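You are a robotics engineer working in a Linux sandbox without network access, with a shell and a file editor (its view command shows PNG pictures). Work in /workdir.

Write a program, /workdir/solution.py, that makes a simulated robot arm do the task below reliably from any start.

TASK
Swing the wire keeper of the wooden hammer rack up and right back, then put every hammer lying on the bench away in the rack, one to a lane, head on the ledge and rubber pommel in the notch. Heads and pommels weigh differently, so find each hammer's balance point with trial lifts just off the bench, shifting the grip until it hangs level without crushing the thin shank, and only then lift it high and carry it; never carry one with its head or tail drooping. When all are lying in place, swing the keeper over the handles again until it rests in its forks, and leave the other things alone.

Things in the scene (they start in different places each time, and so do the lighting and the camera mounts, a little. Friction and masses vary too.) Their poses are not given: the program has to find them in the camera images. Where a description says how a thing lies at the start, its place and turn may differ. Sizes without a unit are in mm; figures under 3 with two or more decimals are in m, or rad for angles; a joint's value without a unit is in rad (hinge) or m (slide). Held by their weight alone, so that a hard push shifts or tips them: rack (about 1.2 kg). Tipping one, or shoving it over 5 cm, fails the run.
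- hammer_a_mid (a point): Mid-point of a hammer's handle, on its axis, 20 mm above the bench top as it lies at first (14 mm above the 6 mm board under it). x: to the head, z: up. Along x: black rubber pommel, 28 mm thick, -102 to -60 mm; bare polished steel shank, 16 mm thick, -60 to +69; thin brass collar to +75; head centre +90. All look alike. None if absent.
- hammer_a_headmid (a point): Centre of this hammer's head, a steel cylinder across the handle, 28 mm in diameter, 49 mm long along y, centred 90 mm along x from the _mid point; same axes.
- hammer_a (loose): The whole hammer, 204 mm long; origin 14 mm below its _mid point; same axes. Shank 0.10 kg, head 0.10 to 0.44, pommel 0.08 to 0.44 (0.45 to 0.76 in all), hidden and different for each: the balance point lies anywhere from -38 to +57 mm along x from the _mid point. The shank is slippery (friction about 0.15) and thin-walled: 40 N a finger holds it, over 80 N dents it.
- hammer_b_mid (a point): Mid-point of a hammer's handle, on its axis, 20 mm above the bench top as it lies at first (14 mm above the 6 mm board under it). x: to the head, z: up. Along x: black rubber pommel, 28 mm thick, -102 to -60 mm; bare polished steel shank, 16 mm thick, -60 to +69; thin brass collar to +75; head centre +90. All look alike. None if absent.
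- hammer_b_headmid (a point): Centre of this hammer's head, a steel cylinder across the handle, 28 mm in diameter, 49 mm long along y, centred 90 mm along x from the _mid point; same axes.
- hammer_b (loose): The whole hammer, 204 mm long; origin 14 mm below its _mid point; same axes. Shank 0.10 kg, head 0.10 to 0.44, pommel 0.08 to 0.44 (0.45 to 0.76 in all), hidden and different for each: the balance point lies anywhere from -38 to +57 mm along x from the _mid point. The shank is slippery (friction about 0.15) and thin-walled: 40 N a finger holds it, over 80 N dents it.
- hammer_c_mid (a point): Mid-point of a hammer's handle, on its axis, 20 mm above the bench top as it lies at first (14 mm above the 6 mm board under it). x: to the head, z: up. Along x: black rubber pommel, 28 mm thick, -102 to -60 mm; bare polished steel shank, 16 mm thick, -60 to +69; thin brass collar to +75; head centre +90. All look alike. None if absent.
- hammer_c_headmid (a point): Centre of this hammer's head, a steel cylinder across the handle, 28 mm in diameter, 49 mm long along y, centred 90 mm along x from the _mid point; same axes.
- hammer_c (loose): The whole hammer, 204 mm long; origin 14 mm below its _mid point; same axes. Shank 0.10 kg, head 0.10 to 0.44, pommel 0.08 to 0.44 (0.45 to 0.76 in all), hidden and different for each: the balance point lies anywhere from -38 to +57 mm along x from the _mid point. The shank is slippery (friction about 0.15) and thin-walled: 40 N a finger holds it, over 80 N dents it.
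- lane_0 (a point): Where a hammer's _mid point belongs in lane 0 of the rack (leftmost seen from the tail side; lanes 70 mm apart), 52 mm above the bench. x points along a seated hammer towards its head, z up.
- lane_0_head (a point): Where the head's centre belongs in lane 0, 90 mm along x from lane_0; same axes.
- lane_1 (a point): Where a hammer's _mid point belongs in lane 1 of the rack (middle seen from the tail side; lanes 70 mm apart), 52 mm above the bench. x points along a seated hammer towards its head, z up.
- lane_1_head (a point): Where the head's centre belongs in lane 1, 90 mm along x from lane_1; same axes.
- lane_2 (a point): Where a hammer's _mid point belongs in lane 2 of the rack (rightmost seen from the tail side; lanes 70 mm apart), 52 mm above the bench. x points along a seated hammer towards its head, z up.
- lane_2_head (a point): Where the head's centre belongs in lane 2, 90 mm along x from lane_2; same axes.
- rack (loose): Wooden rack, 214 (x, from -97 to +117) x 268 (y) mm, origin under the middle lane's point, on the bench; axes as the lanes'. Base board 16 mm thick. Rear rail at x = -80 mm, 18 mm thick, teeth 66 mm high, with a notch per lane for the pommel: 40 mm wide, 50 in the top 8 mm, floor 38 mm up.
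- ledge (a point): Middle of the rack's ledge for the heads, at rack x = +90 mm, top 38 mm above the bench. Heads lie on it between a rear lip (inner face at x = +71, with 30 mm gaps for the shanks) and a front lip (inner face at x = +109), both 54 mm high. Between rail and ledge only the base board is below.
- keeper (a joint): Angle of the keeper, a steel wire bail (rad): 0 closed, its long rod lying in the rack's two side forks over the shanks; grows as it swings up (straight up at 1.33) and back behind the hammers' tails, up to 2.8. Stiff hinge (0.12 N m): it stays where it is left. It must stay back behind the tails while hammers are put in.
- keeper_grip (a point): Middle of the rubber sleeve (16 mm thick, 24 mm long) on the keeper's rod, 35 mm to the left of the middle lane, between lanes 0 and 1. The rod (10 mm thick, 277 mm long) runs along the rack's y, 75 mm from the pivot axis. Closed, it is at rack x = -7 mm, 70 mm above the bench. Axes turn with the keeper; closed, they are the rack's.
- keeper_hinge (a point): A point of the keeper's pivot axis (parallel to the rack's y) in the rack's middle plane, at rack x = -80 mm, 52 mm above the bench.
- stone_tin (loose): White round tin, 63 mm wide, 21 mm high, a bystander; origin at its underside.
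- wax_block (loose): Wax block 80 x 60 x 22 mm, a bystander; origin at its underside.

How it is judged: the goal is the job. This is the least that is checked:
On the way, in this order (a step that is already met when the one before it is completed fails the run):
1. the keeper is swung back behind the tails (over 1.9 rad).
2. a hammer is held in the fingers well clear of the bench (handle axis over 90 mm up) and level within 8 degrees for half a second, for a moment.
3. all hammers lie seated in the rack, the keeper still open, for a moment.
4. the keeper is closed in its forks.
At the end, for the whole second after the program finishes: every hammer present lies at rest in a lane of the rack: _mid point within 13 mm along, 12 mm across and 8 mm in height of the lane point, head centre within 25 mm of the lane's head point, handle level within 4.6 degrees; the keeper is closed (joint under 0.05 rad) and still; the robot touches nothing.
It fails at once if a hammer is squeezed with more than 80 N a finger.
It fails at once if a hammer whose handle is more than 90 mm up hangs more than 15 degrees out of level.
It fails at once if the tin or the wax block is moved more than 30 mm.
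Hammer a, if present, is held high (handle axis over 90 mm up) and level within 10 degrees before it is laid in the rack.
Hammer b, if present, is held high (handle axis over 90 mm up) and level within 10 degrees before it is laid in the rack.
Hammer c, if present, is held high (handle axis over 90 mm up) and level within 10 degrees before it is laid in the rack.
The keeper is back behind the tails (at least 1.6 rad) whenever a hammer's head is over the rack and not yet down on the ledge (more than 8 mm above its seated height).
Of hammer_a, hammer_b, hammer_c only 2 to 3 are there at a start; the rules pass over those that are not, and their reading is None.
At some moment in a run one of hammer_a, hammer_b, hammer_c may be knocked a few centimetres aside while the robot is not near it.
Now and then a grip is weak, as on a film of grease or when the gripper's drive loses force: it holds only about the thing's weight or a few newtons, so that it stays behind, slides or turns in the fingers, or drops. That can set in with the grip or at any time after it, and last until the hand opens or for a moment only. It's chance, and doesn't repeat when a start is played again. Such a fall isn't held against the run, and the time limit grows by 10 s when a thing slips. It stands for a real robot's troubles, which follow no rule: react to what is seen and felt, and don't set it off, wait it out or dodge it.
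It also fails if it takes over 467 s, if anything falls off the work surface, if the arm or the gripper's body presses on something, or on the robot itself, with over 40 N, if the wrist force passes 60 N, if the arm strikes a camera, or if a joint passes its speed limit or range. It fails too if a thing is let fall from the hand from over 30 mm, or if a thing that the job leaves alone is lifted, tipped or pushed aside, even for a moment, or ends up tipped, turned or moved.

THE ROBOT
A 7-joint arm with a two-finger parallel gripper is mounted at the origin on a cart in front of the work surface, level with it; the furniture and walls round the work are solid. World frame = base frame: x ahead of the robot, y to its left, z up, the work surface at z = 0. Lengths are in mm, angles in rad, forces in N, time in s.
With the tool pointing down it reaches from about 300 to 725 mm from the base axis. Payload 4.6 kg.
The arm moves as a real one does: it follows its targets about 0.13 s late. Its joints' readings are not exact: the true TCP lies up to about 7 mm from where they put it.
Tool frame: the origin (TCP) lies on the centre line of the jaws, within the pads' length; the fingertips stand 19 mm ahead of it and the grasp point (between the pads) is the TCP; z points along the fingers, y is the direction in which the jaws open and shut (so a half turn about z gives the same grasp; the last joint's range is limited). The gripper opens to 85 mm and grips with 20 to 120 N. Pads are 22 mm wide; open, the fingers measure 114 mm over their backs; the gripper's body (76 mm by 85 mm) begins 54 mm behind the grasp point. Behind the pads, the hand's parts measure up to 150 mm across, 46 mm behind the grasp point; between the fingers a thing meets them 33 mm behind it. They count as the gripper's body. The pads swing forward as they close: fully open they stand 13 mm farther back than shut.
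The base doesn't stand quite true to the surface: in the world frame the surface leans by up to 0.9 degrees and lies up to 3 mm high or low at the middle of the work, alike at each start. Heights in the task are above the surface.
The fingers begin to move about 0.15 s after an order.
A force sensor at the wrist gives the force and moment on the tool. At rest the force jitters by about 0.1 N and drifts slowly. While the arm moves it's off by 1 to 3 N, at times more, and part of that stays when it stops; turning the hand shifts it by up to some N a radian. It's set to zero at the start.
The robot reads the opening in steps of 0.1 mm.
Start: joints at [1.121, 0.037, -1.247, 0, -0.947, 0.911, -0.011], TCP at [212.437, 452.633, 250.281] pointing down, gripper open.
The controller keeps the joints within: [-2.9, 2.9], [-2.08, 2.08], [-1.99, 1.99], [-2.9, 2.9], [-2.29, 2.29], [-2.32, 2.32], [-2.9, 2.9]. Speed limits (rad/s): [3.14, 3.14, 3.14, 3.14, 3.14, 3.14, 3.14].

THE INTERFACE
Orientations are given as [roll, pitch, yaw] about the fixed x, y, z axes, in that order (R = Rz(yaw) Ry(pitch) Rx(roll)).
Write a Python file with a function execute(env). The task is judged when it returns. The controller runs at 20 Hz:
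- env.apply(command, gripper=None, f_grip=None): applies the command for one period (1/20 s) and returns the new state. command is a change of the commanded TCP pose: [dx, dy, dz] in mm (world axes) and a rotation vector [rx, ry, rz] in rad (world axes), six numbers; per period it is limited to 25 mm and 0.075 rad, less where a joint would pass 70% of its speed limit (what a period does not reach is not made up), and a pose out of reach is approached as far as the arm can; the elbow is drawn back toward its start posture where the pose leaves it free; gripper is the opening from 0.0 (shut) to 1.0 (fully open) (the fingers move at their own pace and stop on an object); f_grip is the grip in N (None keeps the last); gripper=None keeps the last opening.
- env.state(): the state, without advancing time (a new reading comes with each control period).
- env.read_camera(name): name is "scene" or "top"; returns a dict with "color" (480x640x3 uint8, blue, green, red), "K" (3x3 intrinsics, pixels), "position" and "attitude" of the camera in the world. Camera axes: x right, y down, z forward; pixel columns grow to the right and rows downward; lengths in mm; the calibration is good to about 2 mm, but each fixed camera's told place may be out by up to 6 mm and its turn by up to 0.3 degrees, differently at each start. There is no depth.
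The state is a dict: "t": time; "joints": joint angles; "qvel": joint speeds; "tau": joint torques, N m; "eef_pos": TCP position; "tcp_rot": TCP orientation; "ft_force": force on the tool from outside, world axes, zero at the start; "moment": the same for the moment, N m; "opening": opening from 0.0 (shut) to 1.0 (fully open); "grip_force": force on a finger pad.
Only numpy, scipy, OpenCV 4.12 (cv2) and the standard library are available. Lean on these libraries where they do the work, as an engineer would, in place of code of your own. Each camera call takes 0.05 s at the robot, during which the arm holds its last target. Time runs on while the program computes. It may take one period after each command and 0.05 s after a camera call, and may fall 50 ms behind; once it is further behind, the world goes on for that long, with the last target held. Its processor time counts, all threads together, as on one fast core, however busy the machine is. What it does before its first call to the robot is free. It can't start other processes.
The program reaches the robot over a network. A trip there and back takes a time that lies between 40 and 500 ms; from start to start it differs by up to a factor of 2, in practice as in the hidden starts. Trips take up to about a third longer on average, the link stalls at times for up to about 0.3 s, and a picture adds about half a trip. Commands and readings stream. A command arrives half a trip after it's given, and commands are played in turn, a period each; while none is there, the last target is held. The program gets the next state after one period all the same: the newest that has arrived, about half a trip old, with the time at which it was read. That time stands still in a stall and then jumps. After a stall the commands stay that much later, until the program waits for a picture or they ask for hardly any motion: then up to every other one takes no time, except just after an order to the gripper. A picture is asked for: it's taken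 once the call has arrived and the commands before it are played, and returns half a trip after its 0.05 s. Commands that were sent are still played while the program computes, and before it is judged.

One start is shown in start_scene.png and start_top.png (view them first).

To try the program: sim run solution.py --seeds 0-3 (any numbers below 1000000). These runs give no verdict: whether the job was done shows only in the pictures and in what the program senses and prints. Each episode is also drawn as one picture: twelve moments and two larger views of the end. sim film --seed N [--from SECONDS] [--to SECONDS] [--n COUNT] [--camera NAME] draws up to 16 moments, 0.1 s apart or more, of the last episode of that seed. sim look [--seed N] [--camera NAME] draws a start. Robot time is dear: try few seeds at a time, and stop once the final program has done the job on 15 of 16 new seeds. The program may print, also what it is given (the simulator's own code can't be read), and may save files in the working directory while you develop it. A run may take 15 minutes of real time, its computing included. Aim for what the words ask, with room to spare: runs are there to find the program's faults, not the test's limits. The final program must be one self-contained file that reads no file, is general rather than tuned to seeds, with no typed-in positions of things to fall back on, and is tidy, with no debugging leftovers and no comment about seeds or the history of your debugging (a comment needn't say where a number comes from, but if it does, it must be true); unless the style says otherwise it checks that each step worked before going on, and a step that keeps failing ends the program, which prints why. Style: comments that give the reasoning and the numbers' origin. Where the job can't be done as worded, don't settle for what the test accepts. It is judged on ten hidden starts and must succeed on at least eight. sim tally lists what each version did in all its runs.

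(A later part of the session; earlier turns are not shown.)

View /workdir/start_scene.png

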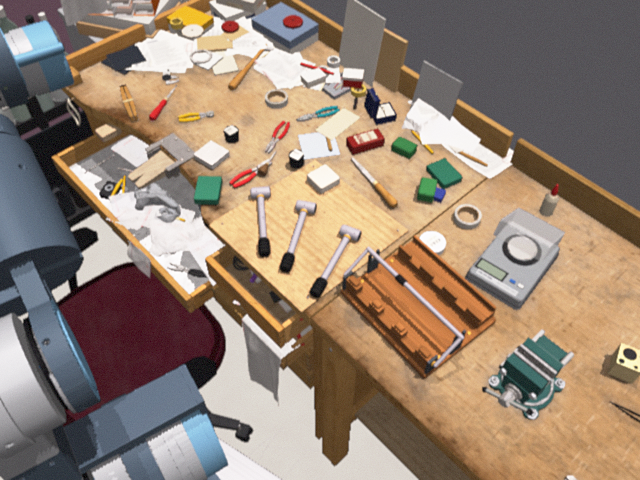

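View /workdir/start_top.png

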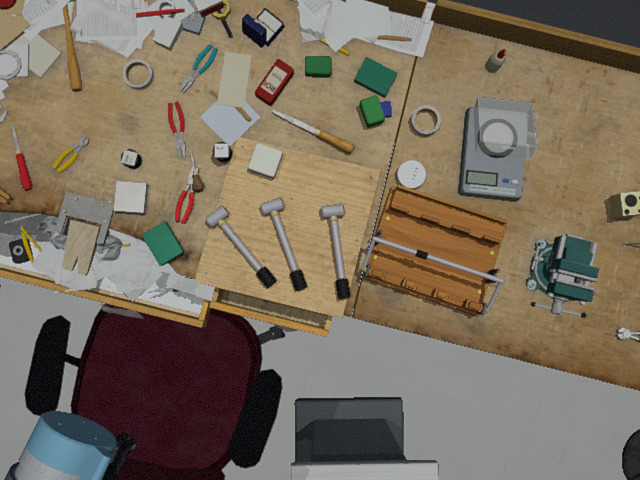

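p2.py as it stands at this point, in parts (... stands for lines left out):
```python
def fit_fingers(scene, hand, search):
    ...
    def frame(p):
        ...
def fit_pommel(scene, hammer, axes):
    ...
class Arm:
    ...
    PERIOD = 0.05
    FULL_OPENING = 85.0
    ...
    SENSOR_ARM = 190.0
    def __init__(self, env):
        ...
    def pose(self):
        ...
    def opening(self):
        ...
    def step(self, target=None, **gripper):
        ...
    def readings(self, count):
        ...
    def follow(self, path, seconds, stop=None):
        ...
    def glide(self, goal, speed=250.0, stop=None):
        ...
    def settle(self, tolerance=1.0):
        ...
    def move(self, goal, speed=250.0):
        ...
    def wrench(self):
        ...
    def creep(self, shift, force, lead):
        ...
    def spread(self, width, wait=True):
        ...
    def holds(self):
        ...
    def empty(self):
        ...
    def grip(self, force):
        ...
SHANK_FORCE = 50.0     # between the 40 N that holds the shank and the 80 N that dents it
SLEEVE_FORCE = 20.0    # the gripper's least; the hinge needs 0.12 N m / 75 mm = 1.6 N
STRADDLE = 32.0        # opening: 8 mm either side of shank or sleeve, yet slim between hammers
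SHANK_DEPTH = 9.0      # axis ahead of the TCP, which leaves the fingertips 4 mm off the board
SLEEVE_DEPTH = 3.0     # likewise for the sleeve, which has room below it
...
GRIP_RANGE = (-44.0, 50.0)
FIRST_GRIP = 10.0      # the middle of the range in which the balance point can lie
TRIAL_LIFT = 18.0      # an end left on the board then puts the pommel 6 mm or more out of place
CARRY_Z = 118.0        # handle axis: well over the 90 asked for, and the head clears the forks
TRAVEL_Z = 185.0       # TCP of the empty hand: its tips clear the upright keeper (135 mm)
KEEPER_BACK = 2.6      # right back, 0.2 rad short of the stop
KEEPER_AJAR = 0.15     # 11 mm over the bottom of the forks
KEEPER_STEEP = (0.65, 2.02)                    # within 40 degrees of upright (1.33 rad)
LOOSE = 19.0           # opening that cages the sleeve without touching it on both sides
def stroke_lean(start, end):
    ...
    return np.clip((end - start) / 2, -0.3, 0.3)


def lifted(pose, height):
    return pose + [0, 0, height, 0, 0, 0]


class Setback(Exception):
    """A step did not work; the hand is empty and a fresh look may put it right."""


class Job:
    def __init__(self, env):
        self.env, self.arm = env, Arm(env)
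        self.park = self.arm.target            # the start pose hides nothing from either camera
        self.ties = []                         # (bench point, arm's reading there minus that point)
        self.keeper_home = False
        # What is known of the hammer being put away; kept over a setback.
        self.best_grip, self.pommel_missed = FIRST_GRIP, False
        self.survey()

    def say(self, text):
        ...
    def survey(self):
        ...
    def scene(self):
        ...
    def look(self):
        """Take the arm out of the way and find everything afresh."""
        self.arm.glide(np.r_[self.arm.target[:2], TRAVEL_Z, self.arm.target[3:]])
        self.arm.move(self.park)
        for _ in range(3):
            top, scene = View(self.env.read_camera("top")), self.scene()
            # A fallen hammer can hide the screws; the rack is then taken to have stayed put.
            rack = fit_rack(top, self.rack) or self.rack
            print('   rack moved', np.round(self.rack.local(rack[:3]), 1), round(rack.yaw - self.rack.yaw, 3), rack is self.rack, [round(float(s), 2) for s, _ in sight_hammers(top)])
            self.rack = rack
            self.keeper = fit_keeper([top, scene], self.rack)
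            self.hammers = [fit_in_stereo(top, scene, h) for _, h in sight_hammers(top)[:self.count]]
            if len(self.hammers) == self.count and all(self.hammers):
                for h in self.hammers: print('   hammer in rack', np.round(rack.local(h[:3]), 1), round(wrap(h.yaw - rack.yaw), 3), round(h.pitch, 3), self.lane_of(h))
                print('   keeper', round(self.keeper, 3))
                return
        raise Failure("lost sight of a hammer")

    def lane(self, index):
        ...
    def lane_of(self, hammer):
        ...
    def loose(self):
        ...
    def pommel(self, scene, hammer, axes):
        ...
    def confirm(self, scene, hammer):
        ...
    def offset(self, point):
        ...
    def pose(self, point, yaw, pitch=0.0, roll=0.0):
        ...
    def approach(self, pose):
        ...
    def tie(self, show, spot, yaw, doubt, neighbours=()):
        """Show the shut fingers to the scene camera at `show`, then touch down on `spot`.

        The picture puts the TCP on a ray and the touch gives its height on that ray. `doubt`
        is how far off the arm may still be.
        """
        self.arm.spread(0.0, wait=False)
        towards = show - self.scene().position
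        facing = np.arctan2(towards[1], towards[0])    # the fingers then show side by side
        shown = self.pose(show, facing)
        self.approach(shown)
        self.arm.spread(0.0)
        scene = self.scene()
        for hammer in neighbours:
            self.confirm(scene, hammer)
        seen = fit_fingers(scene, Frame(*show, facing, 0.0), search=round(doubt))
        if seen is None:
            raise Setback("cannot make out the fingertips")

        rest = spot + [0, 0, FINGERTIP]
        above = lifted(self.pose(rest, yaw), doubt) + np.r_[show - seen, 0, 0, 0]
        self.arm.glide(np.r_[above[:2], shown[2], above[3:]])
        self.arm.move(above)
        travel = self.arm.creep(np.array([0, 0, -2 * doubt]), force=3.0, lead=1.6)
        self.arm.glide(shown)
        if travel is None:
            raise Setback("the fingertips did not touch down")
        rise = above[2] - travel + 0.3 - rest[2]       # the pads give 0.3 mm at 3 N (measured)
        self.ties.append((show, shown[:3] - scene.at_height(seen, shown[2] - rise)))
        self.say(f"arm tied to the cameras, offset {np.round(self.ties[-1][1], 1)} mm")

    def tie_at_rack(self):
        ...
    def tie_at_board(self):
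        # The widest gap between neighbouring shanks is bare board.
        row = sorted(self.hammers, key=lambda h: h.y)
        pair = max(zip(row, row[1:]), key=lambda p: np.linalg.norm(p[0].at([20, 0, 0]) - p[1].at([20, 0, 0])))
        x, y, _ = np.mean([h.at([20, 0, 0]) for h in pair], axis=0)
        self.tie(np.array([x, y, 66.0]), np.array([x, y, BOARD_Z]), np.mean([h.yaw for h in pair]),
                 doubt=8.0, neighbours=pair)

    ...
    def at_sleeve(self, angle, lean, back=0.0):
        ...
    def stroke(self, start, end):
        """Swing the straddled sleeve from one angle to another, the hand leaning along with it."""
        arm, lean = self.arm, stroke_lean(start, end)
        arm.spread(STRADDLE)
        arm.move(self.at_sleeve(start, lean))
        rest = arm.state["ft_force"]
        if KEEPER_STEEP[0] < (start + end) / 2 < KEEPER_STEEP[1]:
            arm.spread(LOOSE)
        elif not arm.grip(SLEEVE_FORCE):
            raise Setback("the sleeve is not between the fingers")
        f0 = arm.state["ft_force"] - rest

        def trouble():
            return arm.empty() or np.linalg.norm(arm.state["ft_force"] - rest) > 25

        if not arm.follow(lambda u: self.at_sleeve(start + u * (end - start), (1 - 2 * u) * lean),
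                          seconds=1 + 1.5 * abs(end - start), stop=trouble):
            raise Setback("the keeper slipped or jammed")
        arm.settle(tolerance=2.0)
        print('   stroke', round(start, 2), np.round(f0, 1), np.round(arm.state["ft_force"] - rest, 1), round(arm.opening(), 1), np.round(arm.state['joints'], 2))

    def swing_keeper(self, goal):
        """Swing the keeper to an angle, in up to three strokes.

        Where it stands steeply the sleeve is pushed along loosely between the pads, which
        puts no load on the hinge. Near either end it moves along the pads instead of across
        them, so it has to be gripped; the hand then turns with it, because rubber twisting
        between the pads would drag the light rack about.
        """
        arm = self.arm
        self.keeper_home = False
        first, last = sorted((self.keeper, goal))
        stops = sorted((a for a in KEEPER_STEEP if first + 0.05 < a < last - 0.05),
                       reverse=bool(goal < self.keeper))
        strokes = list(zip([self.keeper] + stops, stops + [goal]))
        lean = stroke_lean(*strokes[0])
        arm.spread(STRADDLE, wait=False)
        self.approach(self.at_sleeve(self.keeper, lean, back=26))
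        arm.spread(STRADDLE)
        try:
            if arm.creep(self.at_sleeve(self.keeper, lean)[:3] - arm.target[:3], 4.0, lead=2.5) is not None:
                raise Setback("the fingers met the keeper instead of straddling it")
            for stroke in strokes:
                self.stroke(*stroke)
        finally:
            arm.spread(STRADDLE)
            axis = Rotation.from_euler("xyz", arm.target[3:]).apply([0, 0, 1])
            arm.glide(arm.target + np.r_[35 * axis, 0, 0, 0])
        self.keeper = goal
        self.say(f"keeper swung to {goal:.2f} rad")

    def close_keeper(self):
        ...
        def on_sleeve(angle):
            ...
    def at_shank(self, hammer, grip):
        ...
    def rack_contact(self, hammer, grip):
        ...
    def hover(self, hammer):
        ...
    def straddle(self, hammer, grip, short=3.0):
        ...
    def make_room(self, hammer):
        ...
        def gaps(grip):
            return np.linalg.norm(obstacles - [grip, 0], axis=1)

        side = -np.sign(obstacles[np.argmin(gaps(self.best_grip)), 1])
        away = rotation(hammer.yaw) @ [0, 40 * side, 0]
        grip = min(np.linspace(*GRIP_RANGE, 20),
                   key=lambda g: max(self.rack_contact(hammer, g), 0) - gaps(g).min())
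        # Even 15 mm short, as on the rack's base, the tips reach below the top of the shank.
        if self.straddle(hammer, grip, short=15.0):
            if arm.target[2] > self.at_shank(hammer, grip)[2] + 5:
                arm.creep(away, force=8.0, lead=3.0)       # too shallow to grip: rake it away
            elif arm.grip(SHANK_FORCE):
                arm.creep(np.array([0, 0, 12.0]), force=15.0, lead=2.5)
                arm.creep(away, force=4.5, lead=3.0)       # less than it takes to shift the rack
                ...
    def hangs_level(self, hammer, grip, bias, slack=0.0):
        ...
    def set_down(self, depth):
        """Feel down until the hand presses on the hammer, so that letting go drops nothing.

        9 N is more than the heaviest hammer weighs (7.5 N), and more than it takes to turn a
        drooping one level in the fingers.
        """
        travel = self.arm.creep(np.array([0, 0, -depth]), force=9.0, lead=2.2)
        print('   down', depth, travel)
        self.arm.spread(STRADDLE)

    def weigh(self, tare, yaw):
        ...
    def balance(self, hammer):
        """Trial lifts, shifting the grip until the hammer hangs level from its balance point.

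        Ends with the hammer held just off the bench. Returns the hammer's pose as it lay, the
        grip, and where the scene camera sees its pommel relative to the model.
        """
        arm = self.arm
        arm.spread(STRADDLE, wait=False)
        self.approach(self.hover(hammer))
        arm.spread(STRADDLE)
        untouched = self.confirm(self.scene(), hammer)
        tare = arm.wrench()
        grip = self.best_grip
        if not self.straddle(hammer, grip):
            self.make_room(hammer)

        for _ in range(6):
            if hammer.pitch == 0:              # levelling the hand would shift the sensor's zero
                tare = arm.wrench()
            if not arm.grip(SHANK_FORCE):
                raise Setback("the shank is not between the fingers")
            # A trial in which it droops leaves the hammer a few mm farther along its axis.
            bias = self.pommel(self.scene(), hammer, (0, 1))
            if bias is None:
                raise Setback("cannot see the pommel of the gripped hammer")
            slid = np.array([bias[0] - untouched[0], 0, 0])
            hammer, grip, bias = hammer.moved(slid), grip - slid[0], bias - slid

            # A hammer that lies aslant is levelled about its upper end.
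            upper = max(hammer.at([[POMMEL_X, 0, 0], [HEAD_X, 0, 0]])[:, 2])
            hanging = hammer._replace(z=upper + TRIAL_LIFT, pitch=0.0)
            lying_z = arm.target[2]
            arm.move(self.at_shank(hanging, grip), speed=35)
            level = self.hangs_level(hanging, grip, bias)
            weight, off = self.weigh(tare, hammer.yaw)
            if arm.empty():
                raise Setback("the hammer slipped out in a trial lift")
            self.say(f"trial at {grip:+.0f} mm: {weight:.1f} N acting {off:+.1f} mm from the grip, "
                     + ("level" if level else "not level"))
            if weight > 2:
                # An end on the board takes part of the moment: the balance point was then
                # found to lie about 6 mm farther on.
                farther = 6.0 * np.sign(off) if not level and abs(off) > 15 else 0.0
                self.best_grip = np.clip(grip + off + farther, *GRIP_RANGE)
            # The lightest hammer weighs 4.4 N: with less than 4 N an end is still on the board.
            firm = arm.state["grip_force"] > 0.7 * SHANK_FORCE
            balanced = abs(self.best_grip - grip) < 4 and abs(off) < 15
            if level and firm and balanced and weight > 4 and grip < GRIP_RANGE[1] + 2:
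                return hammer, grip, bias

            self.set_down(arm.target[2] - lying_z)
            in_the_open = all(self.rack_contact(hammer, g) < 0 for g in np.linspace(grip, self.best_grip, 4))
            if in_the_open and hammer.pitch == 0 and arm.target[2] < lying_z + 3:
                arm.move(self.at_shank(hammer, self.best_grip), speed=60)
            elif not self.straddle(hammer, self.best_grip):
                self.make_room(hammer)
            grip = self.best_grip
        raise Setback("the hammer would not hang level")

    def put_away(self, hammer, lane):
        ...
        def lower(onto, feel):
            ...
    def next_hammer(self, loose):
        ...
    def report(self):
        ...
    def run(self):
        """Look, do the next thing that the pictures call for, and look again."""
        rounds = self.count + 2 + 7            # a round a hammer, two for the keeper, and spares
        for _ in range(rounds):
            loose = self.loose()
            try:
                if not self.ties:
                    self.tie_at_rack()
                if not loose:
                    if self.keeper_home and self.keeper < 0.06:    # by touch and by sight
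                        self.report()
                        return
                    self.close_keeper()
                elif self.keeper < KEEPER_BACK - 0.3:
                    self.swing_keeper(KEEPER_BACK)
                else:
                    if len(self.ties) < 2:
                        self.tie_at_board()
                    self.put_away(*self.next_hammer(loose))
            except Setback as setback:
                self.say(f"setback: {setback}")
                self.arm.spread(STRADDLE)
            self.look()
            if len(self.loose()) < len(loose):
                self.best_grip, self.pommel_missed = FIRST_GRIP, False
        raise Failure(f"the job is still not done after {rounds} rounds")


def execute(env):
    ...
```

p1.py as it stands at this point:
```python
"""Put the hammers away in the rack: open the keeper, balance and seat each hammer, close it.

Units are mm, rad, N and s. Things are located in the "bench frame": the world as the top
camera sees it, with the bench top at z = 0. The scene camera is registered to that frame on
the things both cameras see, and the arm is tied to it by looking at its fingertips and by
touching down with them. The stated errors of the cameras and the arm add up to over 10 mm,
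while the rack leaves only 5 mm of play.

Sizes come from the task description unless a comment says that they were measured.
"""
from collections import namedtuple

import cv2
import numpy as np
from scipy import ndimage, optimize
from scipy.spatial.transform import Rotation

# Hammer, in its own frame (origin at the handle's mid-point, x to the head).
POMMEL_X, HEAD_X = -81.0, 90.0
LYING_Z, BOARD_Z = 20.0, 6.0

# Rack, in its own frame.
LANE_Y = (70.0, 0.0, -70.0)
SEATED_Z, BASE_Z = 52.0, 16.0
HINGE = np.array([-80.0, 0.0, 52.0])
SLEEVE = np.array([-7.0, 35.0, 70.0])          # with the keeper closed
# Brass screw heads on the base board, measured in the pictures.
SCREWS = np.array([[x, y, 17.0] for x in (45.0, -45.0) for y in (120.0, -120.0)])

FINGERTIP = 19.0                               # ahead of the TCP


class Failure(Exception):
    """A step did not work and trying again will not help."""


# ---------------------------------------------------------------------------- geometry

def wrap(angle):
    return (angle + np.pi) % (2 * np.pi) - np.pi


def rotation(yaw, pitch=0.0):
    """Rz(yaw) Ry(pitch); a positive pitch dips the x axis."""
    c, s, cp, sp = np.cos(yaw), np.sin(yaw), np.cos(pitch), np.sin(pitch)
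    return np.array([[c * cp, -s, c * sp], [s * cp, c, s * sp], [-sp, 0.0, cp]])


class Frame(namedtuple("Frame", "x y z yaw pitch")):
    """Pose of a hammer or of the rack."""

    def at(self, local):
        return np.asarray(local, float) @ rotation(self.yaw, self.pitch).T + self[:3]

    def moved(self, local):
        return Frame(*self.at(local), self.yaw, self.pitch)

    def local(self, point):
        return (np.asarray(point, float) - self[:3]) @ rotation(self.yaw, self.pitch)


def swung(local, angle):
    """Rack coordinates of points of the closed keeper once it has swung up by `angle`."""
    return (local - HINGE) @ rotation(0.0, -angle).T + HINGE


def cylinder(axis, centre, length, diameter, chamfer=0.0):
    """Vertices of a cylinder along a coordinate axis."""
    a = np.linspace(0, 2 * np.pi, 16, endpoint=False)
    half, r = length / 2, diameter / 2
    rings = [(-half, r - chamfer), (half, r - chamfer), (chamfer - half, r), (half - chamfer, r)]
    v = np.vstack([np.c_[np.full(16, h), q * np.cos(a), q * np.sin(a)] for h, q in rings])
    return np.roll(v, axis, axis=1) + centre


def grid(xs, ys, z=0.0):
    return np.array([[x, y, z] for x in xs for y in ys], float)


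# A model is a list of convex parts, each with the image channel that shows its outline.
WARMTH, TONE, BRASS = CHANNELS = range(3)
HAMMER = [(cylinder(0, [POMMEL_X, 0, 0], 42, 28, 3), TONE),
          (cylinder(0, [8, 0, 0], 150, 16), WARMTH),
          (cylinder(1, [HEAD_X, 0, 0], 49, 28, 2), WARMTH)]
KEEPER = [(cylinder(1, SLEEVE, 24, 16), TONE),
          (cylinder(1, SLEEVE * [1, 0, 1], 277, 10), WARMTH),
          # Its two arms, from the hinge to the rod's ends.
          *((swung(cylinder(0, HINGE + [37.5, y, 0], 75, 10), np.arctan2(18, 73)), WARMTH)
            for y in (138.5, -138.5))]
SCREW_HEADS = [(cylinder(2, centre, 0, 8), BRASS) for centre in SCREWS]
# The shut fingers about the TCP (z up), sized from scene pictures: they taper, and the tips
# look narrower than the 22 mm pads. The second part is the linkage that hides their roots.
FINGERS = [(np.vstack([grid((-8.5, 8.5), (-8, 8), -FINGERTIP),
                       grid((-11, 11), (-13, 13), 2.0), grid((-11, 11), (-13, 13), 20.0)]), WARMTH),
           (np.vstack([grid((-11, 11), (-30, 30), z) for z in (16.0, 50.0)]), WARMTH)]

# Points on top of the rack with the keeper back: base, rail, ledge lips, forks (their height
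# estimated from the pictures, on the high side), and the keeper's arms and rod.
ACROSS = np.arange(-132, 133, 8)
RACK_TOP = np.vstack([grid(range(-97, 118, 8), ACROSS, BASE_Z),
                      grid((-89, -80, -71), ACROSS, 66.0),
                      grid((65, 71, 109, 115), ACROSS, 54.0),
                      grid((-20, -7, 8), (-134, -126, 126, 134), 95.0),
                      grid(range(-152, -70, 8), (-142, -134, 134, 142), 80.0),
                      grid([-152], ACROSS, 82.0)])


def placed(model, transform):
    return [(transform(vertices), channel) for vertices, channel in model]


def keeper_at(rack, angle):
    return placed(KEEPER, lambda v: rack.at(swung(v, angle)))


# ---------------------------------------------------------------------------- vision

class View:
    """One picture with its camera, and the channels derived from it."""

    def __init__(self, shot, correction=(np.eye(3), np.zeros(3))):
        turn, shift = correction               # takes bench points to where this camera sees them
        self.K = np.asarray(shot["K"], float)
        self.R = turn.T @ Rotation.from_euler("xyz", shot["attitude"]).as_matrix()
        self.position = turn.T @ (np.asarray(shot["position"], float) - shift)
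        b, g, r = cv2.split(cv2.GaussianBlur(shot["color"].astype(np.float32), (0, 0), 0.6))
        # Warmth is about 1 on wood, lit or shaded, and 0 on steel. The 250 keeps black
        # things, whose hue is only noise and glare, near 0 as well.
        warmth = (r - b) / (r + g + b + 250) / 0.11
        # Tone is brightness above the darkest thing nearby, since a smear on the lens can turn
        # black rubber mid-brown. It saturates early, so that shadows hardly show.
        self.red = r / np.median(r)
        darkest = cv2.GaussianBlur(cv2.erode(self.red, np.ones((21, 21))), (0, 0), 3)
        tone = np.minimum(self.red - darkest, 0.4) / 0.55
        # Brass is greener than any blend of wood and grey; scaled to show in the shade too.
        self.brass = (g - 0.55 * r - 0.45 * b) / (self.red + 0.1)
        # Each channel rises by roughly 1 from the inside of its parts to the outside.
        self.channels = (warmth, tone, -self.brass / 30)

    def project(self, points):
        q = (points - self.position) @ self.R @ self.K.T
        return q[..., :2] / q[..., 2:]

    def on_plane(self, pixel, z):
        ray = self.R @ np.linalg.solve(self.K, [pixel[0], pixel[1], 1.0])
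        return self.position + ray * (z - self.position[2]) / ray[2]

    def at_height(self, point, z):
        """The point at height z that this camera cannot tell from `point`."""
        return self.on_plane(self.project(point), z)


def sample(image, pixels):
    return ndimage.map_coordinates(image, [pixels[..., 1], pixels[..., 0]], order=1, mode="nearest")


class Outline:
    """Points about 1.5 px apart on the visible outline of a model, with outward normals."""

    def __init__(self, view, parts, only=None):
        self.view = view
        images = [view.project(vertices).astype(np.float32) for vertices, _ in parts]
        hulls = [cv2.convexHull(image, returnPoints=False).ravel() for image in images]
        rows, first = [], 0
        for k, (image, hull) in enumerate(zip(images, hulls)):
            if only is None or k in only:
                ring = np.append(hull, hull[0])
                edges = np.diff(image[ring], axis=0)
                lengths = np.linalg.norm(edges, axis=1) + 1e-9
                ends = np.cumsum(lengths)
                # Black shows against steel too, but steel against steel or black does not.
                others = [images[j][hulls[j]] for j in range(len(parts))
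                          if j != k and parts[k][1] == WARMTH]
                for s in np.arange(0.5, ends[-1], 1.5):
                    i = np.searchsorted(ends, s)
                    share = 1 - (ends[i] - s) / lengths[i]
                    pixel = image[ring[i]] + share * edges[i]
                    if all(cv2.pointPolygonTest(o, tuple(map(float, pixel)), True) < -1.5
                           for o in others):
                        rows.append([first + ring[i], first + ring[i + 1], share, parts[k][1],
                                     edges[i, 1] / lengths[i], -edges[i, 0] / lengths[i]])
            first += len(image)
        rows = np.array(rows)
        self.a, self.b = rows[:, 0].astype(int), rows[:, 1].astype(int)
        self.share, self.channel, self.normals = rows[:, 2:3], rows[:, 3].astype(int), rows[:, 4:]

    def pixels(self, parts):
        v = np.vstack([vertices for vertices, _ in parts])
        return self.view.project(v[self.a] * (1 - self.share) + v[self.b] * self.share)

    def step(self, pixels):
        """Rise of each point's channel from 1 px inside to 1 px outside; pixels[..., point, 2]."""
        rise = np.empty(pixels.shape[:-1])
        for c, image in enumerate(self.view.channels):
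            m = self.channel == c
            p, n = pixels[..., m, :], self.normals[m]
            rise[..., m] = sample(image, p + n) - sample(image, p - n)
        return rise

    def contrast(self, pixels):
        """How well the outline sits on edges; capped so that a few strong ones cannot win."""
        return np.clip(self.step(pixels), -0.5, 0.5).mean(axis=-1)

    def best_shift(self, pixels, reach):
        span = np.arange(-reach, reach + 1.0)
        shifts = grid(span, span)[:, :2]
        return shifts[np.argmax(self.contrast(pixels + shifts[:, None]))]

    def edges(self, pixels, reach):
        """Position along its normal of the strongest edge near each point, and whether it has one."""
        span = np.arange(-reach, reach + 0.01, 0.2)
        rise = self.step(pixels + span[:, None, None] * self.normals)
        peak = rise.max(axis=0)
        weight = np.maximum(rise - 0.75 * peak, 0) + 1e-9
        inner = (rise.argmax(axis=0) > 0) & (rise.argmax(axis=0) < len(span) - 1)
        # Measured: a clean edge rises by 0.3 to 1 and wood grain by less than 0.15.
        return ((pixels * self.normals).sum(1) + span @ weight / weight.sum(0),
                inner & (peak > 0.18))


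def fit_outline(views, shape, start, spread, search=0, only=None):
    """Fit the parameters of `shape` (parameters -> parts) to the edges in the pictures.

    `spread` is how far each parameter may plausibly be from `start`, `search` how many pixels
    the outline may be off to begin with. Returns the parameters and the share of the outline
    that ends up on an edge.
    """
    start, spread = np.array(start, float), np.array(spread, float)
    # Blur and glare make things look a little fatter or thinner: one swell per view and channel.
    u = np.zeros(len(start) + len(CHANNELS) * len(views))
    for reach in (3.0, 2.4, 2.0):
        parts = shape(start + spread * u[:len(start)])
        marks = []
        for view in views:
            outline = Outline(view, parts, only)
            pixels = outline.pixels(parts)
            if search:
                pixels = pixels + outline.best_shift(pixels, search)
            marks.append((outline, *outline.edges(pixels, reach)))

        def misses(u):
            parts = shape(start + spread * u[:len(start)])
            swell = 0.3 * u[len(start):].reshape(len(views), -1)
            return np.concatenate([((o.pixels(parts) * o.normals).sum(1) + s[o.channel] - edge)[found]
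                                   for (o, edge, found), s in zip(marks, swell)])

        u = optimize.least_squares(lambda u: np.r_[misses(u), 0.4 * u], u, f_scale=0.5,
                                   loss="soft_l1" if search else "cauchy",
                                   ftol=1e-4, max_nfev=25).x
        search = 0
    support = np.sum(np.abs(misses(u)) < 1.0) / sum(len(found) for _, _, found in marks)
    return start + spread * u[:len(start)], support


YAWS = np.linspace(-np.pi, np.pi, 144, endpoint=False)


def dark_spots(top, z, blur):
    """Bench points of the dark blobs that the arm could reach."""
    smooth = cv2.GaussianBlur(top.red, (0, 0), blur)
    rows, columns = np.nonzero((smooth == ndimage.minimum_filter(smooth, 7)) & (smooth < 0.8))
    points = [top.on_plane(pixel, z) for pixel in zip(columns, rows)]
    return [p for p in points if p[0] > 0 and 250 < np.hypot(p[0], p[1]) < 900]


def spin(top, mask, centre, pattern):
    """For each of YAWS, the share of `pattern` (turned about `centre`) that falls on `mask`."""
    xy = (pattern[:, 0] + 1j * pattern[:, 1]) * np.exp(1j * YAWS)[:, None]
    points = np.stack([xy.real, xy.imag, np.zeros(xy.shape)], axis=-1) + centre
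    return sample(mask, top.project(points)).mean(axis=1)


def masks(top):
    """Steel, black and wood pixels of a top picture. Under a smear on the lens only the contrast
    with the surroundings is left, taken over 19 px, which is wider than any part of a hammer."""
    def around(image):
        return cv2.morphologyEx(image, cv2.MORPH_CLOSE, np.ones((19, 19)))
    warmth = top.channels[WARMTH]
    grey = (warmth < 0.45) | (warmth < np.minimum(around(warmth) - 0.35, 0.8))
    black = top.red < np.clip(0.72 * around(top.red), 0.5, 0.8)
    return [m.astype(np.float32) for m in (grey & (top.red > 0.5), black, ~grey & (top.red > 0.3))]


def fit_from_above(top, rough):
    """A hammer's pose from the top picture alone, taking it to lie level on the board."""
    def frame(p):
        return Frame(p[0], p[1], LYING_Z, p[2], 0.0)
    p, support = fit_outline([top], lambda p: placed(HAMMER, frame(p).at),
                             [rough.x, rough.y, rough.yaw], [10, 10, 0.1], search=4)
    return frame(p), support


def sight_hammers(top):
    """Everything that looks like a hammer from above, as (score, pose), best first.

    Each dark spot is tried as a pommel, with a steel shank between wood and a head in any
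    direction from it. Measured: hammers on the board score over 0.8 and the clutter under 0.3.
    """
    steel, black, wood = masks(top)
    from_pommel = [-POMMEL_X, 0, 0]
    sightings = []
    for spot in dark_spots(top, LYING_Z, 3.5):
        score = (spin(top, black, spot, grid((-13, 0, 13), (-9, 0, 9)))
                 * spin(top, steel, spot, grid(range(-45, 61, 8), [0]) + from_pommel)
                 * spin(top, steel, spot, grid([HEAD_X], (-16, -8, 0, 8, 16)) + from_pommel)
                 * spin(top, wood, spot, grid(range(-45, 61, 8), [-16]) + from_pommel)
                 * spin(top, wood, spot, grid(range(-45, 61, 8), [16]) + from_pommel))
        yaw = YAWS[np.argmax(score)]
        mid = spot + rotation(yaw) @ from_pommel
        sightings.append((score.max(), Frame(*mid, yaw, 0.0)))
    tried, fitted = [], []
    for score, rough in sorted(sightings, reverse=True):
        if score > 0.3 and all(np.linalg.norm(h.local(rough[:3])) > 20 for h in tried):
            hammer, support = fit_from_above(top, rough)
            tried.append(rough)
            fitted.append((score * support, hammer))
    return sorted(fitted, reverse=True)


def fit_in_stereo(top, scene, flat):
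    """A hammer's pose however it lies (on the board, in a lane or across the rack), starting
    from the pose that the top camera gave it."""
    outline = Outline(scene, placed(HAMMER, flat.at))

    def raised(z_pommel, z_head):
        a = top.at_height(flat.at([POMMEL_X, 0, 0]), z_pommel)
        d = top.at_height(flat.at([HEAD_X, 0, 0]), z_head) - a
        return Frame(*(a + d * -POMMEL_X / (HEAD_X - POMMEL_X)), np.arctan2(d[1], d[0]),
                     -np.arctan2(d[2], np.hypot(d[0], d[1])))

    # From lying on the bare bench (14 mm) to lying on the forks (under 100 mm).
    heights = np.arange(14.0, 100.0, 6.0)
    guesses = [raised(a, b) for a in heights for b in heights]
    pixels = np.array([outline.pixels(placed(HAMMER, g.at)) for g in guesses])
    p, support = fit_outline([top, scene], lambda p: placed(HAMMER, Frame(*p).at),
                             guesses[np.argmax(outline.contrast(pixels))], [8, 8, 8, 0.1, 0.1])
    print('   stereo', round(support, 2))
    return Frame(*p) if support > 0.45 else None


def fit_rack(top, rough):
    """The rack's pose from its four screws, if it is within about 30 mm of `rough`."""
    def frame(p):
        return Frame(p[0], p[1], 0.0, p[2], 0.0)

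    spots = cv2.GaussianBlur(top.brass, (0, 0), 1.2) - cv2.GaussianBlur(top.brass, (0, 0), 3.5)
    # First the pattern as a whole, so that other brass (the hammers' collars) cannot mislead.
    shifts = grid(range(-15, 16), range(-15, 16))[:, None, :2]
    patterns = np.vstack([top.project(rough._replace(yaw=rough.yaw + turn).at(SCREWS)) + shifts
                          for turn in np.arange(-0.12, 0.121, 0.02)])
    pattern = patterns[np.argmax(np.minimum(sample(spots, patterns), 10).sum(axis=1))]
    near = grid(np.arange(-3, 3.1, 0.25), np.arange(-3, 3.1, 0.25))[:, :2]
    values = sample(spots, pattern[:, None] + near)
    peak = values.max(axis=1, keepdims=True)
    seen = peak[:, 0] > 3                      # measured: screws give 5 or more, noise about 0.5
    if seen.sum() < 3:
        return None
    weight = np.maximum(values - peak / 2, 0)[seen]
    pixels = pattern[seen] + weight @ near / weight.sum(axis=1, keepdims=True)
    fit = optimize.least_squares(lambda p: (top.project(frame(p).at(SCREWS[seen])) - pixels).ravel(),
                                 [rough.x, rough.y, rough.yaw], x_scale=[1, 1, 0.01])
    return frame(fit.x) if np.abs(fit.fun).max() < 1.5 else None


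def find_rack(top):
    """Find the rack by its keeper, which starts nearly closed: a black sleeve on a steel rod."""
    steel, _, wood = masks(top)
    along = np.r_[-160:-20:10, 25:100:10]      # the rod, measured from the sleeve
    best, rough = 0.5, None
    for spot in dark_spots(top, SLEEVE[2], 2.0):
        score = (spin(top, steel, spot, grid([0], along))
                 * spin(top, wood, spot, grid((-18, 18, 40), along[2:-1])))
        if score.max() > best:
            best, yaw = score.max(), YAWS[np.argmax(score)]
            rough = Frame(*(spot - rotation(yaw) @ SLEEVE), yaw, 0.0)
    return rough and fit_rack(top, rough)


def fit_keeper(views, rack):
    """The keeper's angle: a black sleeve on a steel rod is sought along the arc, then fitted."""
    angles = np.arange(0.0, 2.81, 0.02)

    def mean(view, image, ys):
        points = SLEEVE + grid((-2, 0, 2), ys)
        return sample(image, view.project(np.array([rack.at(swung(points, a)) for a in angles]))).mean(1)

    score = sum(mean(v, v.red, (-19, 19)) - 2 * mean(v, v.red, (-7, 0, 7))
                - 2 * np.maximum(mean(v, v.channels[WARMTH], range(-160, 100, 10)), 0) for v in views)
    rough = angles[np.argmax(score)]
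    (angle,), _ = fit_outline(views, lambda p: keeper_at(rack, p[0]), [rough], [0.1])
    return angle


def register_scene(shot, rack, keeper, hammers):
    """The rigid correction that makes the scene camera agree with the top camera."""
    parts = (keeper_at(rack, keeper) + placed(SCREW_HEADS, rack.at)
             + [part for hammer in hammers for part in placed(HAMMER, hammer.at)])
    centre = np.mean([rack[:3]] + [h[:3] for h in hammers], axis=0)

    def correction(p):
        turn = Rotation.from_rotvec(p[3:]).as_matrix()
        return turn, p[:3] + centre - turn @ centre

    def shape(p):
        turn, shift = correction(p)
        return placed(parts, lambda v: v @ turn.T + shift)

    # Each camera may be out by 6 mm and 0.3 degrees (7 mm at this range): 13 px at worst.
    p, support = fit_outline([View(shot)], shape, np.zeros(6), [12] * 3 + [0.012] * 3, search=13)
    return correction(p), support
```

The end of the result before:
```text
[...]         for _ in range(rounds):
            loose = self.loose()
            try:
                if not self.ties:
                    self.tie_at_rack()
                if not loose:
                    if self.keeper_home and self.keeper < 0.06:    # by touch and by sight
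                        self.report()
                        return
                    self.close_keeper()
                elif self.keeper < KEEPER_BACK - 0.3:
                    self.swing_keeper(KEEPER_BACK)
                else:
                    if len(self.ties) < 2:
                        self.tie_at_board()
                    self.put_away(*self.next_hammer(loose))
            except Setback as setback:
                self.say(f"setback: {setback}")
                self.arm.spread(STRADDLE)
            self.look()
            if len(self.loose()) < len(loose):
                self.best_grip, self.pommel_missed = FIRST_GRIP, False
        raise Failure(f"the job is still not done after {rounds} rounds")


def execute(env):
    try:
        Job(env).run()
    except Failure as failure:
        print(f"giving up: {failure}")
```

```bash
cd /workdir; python3 - <<'E'
import re
def sub(s,a,b):
    assert s.count(a)==1,a
    return s.replace(a,b)
s=open('p1.py').read()+open('p2.py').read()
s=''.join(l for l in s.splitlines(True) if "print('   " not in l)
s=sub(s,'        f0 = arm.state["ft_force"] - rest\n','')
s=sub(s,"        travel = self.arm.creep(np.array([0, 0, -depth])","        self.arm.creep(np.array([0, 0, -depth])")
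s=sub(s,'''            rack = fit_rack(top, self.rack) or self.rack
            self.rack = rack
''','''            self.rack = fit_rack(top, self.rack) or self.rack
''')
s=sub(s,"# Measured: a clean edge rises by 0.3 to 1 and wood grain by less than 0.15.","# A clean edge rises by up to 1; rises below 0.18 are put down to wood grain and noise.")
s=sub(s,"the clutter under 0.3.","the clutter 0.3 or so\n    at most.")
s=sub(s,"# the pads give 0.3 mm at 3 N (measured)","# contact is felt about 0.3 mm late")
s=sub(s,"# less than it takes to shift the rack","# gently: the rack slides easily")
s=sub(s,'''they taper, and the tips
# look narrower than the 22 mm pads. The second part is the linkage that hides their roots.''','''they taper, and the tips
# look narrower than the 22 mm pads (17 mm gave the best placements). The second part is the
# linkage that hides their roots.''')
s=sub(s,'''            # The lightest hammer weighs 4.4 N: with less than 4 N an end is still on the board.
''','''            # The lightest hammer weighs 4.4 N: with much less, an end is still on the board.
''')
s=sub(s,"weight > 4 and","weight > 3.8 and")
s=sub(s,'''            loose = self.loose()
''','''            before, loose = self.hammers, self.loose()
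''')
s=sub(s,'''                self.best_grip, self.pommel_missed = FIRST_GRIP, False
        raise''','''                self.best_grip = FIRST_GRIP
            if any(min(np.linalg.norm(b.local(h[:3])) for b in before) > 10 for h in self.hammers):
                self.pommel_missed = False     # a hammer did move, which explains any miss
        raise''')
s=sub(s,'''class Failure(Exception):
    """A step did not work and trying again will not help."""
''','''class Setback(Exception):
    """A step did not work; the hand carries nothing and a fresh look may put it right."""


class Failure(Exception):
    """A step did not work and trying again will not help."""
''')
s=sub(s,'''class Setback(Exception):
    """A step did not work; the hand is empty and a fresh look may put it right."""


''','')
s=sub(s,'''        pair = max(zip(row, row[1:]), key=lambda p: np.linalg.norm(p[0].at([20, 0, 0]) - p[1].at([20, 0, 0])))
        x, y, _ = np.mean([h.at([20, 0, 0]) for h in pair], axis=0)
''','''        shanks = np.array([h.at([20, 0, 0]) for h in row])
        i = np.argmax(np.linalg.norm(np.diff(shanks, axis=0), axis=1))
        pair, (x, y, _) = row[i:i + 2], shanks[i:i + 2].mean(axis=0)
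''')
s=sub(s,'''            if arm.creep(self.at_sleeve(self.keeper, lean)[:3] - arm.target[:3], 4.0, lead=2.5) is not None:
''','''            inwards = self.at_sleeve(self.keeper, lean)[:3] - arm.target[:3]
            if arm.creep(inwards, force=4.0, lead=2.5) is not None:
''')
s=sub(s,'''            in_the_open = all(self.rack_contact(hammer, g) < 0 for g in np.linspace(grip, self.best_grip, 4))
''','''            # In the open the fingers can simply slide along the shank to the new grip.
            way = np.linspace(grip, self.best_grip, 4)
            in_the_open = all(self.rack_contact(hammer, g) < 0 for g in way)
''')
s=sub(s,'''        if closing''','') if 0 else s
open('solution.py','w').write(s)
E
python3 -m pyflakes solution.py 2>&1 | head; awk 'length>108' solution.py; wc -l solution.py; sed -n 1,345p solution.py; (cat solution.py; echo "DROPS=[-22]"; cat hook2.py) > inj2.py; sim run inj2.py --seeds 15
```

```text
1062 solution.py
"""Put the hammers away in the rack: open the keeper, balance and seat each hammer, close it.

Units are mm, rad, N and s. Things are located in the "bench frame": the world as the top
camera sees it, with the bench top at z = 0. The scene camera is registered to that frame on
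the things both cameras see, and the arm is tied to it by looking at its fingertips and by
touching down with them. The stated errors of the cameras and the arm add up to over 10 mm,
while the rack leaves only 5 mm of play.

Sizes come from the task description unless a comment says that they were measured.
"""
from collections import namedtuple

import cv2
import numpy as np
from scipy import ndimage, optimize
from scipy.spatial.transform import Rotation

# Hammer, in its own frame (origin at the handle's mid-point, x to the head).
POMMEL_X, HEAD_X = -81.0, 90.0
LYING_Z, BOARD_Z = 20.0, 6.0

# Rack, in its own frame.
LANE_Y = (70.0, 0.0, -70.0)
SEATED_Z, BASE_Z = 52.0, 16.0
HINGE = np.array([-80.0, 0.0, 52.0])
SLEEVE = np.array([-7.0, 35.0, 70.0])          # with the keeper closed
# Brass screw heads on the base board, measured in the pictures.
SCREWS = np.array([[x, y, 17.0] for x in (45.0, -45.0) for y in (120.0, -120.0)])

FINGERTIP = 19.0                               # ahead of the TCP


class Setback(Exception):
    """A step did not work; the hand carries nothing and a fresh look may put it right."""


class Failure(Exception):
    """A step did not work and trying again will not help."""


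# ---------------------------------------------------------------------------- geometry

def wrap(angle):
    return (angle + np.pi) % (2 * np.pi) - np.pi


def rotation(yaw, pitch=0.0):
    """Rz(yaw) Ry(pitch); a positive pitch dips the x axis."""
    c, s, cp, sp = np.cos(yaw), np.sin(yaw), np.cos(pitch), np.sin(pitch)
    return np.array([[c * cp, -s, c * sp], [s * cp, c, s * sp], [-sp, 0.0, cp]])


class Frame(namedtuple("Frame", "x y z yaw pitch")):
    """Pose of a hammer or of the rack."""

    def at(self, local):
        return np.asarray(local, float) @ rotation(self.yaw, self.pitch).T + self[:3]

    def moved(self, local):
        return Frame(*self.at(local), self.yaw, self.pitch)

    def local(self, point):
        return (np.asarray(point, float) - self[:3]) @ rotation(self.yaw, self.pitch)


def swung(local, angle):
    """Rack coordinates of points of the closed keeper once it has swung up by `angle`."""
    return (local - HINGE) @ rotation(0.0, -angle).T + HINGE


def cylinder(axis, centre, length, diameter, chamfer=0.0):
    """Vertices of a cylinder along a coordinate axis."""
    a = np.linspace(0, 2 * np.pi, 16, endpoint=False)
    half, r = length / 2, diameter / 2
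    rings = [(-half, r - chamfer), (half, r - chamfer), (chamfer - half, r), (half - chamfer, r)]
    v = np.vstack([np.c_[np.full(16, h), q * np.cos(a), q * np.sin(a)] for h, q in rings])
    return np.roll(v, axis, axis=1) + centre


def grid(xs, ys, z=0.0):
    return np.array([[x, y, z] for x in xs for y in ys], float)


# A model is a list of convex parts, each with the image channel that shows its outline.
WARMTH, TONE, BRASS = CHANNELS = range(3)
HAMMER = [(cylinder(0, [POMMEL_X, 0, 0], 42, 28, 3), TONE),
          (cylinder(0, [8, 0, 0], 150, 16), WARMTH),
          (cylinder(1, [HEAD_X, 0, 0], 49, 28, 2), WARMTH)]
KEEPER = [(cylinder(1, SLEEVE, 24, 16), TONE),
          (cylinder(1, SLEEVE * [1, 0, 1], 277, 10), WARMTH),
          # Its two arms, from the hinge to the rod's ends.
          *((swung(cylinder(0, HINGE + [37.5, y, 0], 75, 10), np.arctan2(18, 73)), WARMTH)
            for y in (138.5, -138.5))]
SCREW_HEADS = [(cylinder(2, centre, 0, 8), BRASS) for centre in SCREWS]
# The shut fingers about the TCP (z up), sized from scene pictures: they taper, and the tips
# look narrower than the 22 mm pads (17 mm gave the best placements). The second part is the
# linkage that hides their roots.
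FINGERS = [(np.vstack([grid((-8.5, 8.5), (-8, 8), -FINGERTIP),
                       grid((-11, 11), (-13, 13), 2.0), grid((-11, 11), (-13, 13), 20.0)]), WARMTH),
           (np.vstack([grid((-11, 11), (-30, 30), z) for z in (16.0, 50.0)]), WARMTH)]

# Points on top of the rack with the keeper back: base, rail, ledge lips, forks (their height
# estimated from the pictures, on the high side), and the keeper's arms and rod.
ACROSS = np.arange(-132, 133, 8)
RACK_TOP = np.vstack([grid(range(-97, 118, 8), ACROSS, BASE_Z),
                      grid((-89, -80, -71), ACROSS, 66.0),
                      grid((65, 71, 109, 115), ACROSS, 54.0),
                      grid((-20, -7, 8), (-134, -126, 126, 134), 95.0),
                      grid(range(-152, -70, 8), (-142, -134, 134, 142), 80.0),
                      grid([-152], ACROSS, 82.0)])


def placed(model, transform):
    return [(transform(vertices), channel) for vertices, channel in model]


def keeper_at(rack, angle):
    return placed(KEEPER, lambda v: rack.at(swung(v, angle)))


# ---------------------------------------------------------------------------- vision

class View:
    """One picture with its camera, and the channels derived from it."""

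    def __init__(self, shot, correction=(np.eye(3), np.zeros(3))):
        turn, shift = correction               # takes bench points to where this camera sees them
        self.K = np.asarray(shot["K"], float)
        self.R = turn.T @ Rotation.from_euler("xyz", shot["attitude"]).as_matrix()
        self.position = turn.T @ (np.asarray(shot["position"], float) - shift)
        b, g, r = cv2.split(cv2.GaussianBlur(shot["color"].astype(np.float32), (0, 0), 0.6))
        # Warmth is about 1 on wood, lit or shaded, and 0 on steel. The 250 keeps black
        # things, whose hue is only noise and glare, near 0 as well.
        warmth = (r - b) / (r + g + b + 250) / 0.11
        # Tone is brightness above the darkest thing nearby, since a smear on the lens can turn
        # black rubber mid-brown. It saturates early, so that shadows hardly show.
        self.red = r / np.median(r)
        darkest = cv2.GaussianBlur(cv2.erode(self.red, np.ones((21, 21))), (0, 0), 3)
        tone = np.minimum(self.red - darkest, 0.4) / 0.55
        # Brass is greener than any blend of wood and grey; scaled to show in the shade too.
        self.brass = (g - 0.55 * r - 0.45 * b) / (self.red + 0.1)
        # Each channel rises by roughly 1 from the inside of its parts to the outside.
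        self.channels = (warmth, tone, -self.brass / 30)

    def project(self, points):
        q = (points - self.position) @ self.R @ self.K.T
        return q[..., :2] / q[..., 2:]

    def on_plane(self, pixel, z):
        ray = self.R @ np.linalg.solve(self.K, [pixel[0], pixel[1], 1.0])
        return self.position + ray * (z - self.position[2]) / ray[2]

    def at_height(self, point, z):
        """The point at height z that this camera cannot tell from `point`."""
        return self.on_plane(self.project(point), z)


def sample(image, pixels):
    return ndimage.map_coordinates(image, [pixels[..., 1], pixels[..., 0]], order=1, mode="nearest")


class Outline:
    """Points about 1.5 px apart on the visible outline of a model, with outward normals."""

    def __init__(self, view, parts, only=None):
        self.view = view
        images = [view.project(vertices).astype(np.float32) for vertices, _ in parts]
        hulls = [cv2.convexHull(image, returnPoints=False).ravel() for image in images]
        rows, first = [], 0
        for k, (image, hull) in enumerate(zip(images, hulls)):
            if only is None or k in only:
                ring = np.append(hull, hull[0])
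                edges = np.diff(image[ring], axis=0)
                lengths = np.linalg.norm(edges, axis=1) + 1e-9
                ends = np.cumsum(lengths)
                # Black shows against steel too, but steel against steel or black does not.
                others = [images[j][hulls[j]] for j in range(len(parts))
                          if j != k and parts[k][1] == WARMTH]
                for s in np.arange(0.5, ends[-1], 1.5):
                    i = np.searchsorted(ends, s)
                    share = 1 - (ends[i] - s) / lengths[i]
                    pixel = image[ring[i]] + share * edges[i]
                    if all(cv2.pointPolygonTest(o, tuple(map(float, pixel)), True) < -1.5
                           for o in others):
                        rows.append([first + ring[i], first + ring[i + 1], share, parts[k][1],
                                     edges[i, 1] / lengths[i], -edges[i, 0] / lengths[i]])
            first += len(image)
        rows = np.array(rows)
        self.a, self.b = rows[:, 0].astype(int), rows[:, 1].astype(int)
        self.share, self.channel, self.normals = rows[:, 2:3], rows[:, 3].astype(int), rows[:, 4:]

    def pixels(self, parts):
        v = np.vstack([vertices for vertices, _ in parts])
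        return self.view.project(v[self.a] * (1 - self.share) + v[self.b] * self.share)

    def step(self, pixels):
        """Rise of each point's channel from 1 px inside to 1 px outside; pixels[..., point, 2]."""
        rise = np.empty(pixels.shape[:-1])
        for c, image in enumerate(self.view.channels):
            m = self.channel == c
            p, n = pixels[..., m, :], self.normals[m]
            rise[..., m] = sample(image, p + n) - sample(image, p - n)
        return rise

    def contrast(self, pixels):
        """How well the outline sits on edges; capped so that a few strong ones cannot win."""
        return np.clip(self.step(pixels), -0.5, 0.5).mean(axis=-1)

    def best_shift(self, pixels, reach):
        span = np.arange(-reach, reach + 1.0)
        shifts = grid(span, span)[:, :2]
        return shifts[np.argmax(self.contrast(pixels + shifts[:, None]))]

    def edges(self, pixels, reach):
        """Position along its normal of the strongest edge near each point, and whether it has one."""
        span = np.arange(-reach, reach + 0.01, 0.2)
        rise = self.step(pixels + span[:, None, None] * self.normals)
        peak = rise.max(axis=0)
        weight = np.maximum(rise - 0.75 * peak, 0) + 1e-9
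        inner = (rise.argmax(axis=0) > 0) & (rise.argmax(axis=0) < len(span) - 1)
        # A clean edge rises by up to 1; rises below 0.18 are put down to wood grain and noise.
        return ((pixels * self.normals).sum(1) + span @ weight / weight.sum(0),
                inner & (peak > 0.18))


def fit_outline(views, shape, start, spread, search=0, only=None):
    """Fit the parameters of `shape` (parameters -> parts) to the edges in the pictures.

    `spread` is how far each parameter may plausibly be from `start`, `search` how many pixels
    the outline may be off to begin with. Returns the parameters and the share of the outline
    that ends up on an edge.
    """
    start, spread = np.array(start, float), np.array(spread, float)
    # Blur and glare make things look a little fatter or thinner: one swell per view and channel.
    u = np.zeros(len(start) + len(CHANNELS) * len(views))
    for reach in (3.0, 2.4, 2.0):
        parts = shape(start + spread * u[:len(start)])
        marks = []
        for view in views:
            outline = Outline(view, parts, only)
            pixels = outline.pixels(parts)
            if search:
                pixels = pixels + outline.best_shift(pixels, search)
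            marks.append((outline, *outline.edges(pixels, reach)))

        def misses(u):
            parts = shape(start + spread * u[:len(start)])
            swell = 0.3 * u[len(start):].reshape(len(views), -1)
            return np.concatenate([((o.pixels(parts) * o.normals).sum(1) + s[o.channel] - edge)[found]
                                   for (o, edge, found), s in zip(marks, swell)])

        u = optimize.least_squares(lambda u: np.r_[misses(u), 0.4 * u], u, f_scale=0.5,
                                   loss="soft_l1" if search else "cauchy",
                                   ftol=1e-4, max_nfev=25).x
        search = 0
    support = np.sum(np.abs(misses(u)) < 1.0) / sum(len(found) for _, _, found in marks)
    return start + spread * u[:len(start)], support


YAWS = np.linspace(-np.pi, np.pi, 144, endpoint=False)


def dark_spots(top, z, blur):
    """Bench points of the dark blobs that the arm could reach."""
    smooth = cv2.GaussianBlur(top.red, (0, 0), blur)
    rows, columns = np.nonzero((smooth == ndimage.minimum_filter(smooth, 7)) & (smooth < 0.8))
    points = [top.on_plane(pixel, z) for pixel in zip(columns, rows)]
    return [p for p in points if p[0] > 0 and 250 < np.hypot(p[0], p[1]) < 900]


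def spin(top, mask, centre, pattern):
    """For each of YAWS, the share of `pattern` (turned about `centre`) that falls on `mask`."""
    xy = (pattern[:, 0] + 1j * pattern[:, 1]) * np.exp(1j * YAWS)[:, None]
    points = np.stack([xy.real, xy.imag, np.zeros(xy.shape)], axis=-1) + centre
    return sample(mask, top.project(points)).mean(axis=1)


def masks(top):
    """Steel, black and wood pixels of a top picture. Under a smear on the lens only the contrast
    with the surroundings is left, taken over 19 px, which is wider than any part of a hammer."""
    def around(image):
        return cv2.morphologyEx(image, cv2.MORPH_CLOSE, np.ones((19, 19)))
    warmth = top.channels[WARMTH]
    grey = (warmth < 0.45) | (warmth < np.minimum(around(warmth) - 0.35, 0.8))
    black = top.red < np.clip(0.72 * around(top.red), 0.5, 0.8)
    return [m.astype(np.float32) for m in (grey & (top.red > 0.5), black, ~grey & (top.red > 0.3))]


def fit_from_above(top, rough):
    """A hammer's pose from the top picture alone, taking it to lie level on the board."""
    def frame(p):
        return Frame(p[0], p[1], LYING_Z, p[2], 0.0)
    p, support = fit_outline([top], lambda p: placed(HAMMER, frame(p).at),
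                             [rough.x, rough.y, rough.yaw], [10, 10, 0.1], search=4)
    return frame(p), support


def sight_hammers(top):
    """Everything that looks like a hammer from above, as (score, pose), best first.

    Each dark spot is tried as a pommel, with a steel shank between wood and a head in any
    direction from it. Measured: hammers on the board score over 0.8 and the clutter 0.3 or so
    at most.
    """
    steel, black, wood = masks(top)
    from_pommel = [-POMMEL_X, 0, 0]
    sightings = []
    for spot in dark_spots(top, LYING_Z, 3.5):
        score = (spin(top, black, spot, grid((-13, 0, 13), (-9, 0, 9)))
                 * spin(top, steel, spot, grid(range(-45, 61, 8), [0]) + from_pommel)
                 * spin(top, steel, spot, grid([HEAD_X], (-16, -8, 0, 8, 16)) + from_pommel)
                 * spin(top, wood, spot, grid(range(-45, 61, 8), [-16]) + from_pommel)
                 * spin(top, wood, spot, grid(range(-45, 61, 8), [16]) + from_pommel))
        yaw = YAWS[np.argmax(score)]
        mid = spot + rotation(yaw) @ from_pommel
        sightings.append((score.max(), Frame(*mid, yaw, 0.0)))
    tried, fitted = [], []
    for score, rough in sorted(sightings, reverse=True):
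        if score > 0.3 and all(np.linalg.norm(h.local(rough[:3])) > 20 for h in tried):
            hammer, support = fit_from_above(top, rough)
            tried.append(rough)
            fitted.append((score * support, hammer))
    return sorted(fitted, reverse=True)


def fit_in_stereo(top, scene, flat):
    """A hammer's pose however it lies (on the board, in a lane or across the rack), starting
    from the pose that the top camera gave it."""
    outline = Outline(scene, placed(HAMMER, flat.at))

    def raised(z_pommel, z_head):
        a = top.at_height(flat.at([POMMEL_X, 0, 0]), z_pommel)
        d = top.at_height(flat.at([HEAD_X, 0, 0]), z_head) - a
        return Frame(*(a + d * -POMMEL_X / (HEAD_X - POMMEL_X)), np.arctan2(d[1], d[0]),
                     -np.arctan2(d[2], np.hypot(d[0], d[1])))

    # From lying on the bare bench (14 mm) to lying on the forks (under 100 mm).
    heights = np.arange(14.0, 100.0, 6.0)
    guesses = [raised(a, b) for a in heights for b in heights]
    pixels = np.array([outline.pixels(placed(HAMMER, g.at)) for g in guesses])
    p, support = fit_outline([top, scene], lambda p: placed(HAMMER, Frame(*p).at),
                             guesses[np.argmax(outline.contrast(pixels))], [8, 8, 8, 0.1, 0.1])
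    return Frame(*p) if support > 0.45 else None


seed 15: ran (237.09 s, 1.51 s of it while the program computed)
  peaks (forces smoothed over 0.04 s; joint_speed as a share of its limit): {'wrist_N': 27.2, 'joint_speed': 0.45}
  printed:
       0.0 s  2 hammers, keeper at 0.27 rad
      14.5 s  arm tied to the cameras, offset [ 5.4 -4.6  2.4] mm
      41.6 s  keeper swung to 2.60 rad
      57.4 s  arm tied to the cameras, offset [ 3.4 -2.8  3.9] mm
      72.1 s  trial at +10 mm: 5.5 N acting +27.3 mm from the grip, not level
      83.6 s  trial at +45 mm: 5.7 N acting +1.5 mm from the grip, level
    INJECT 86.4833
      88.1 s  setback: the hammer fell on the way
     112.6 s  trial at +47 mm: 5.9 N acting +1.0 mm from the grip, level
     125.3 s  hammer laid in lane 1
     147.5 s  trial at +10 mm: 6.5 N acting -34.5 mm from the grip, not level
     159.1 s  trial at -32 mm: 6.6 N acting +4.9 mm from the grip, level
     169.8 s  trial at -27 mm: 6.6 N acting +0.0 mm from the grip, level
     182.8 s  hammer laid in lane 0
     216.1 s  keeper swung to 0.15 rad
     229.6 s  keeper pressed into its forks
     233.9 s  lane 1: off by [-0.7 -0.3  0.3] mm, -0.8 degrees from level
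     233.9 s  lane 0: off by [-1.  -0.2  0.4] mm, -0.8 degrees from level
     233.9 s  done: all hammers seated, keeper at 0.009 rad
    data/r478339.pkl
seed 15 drawn, picture: /workdir/pics/film_38_15.png
1 run
```

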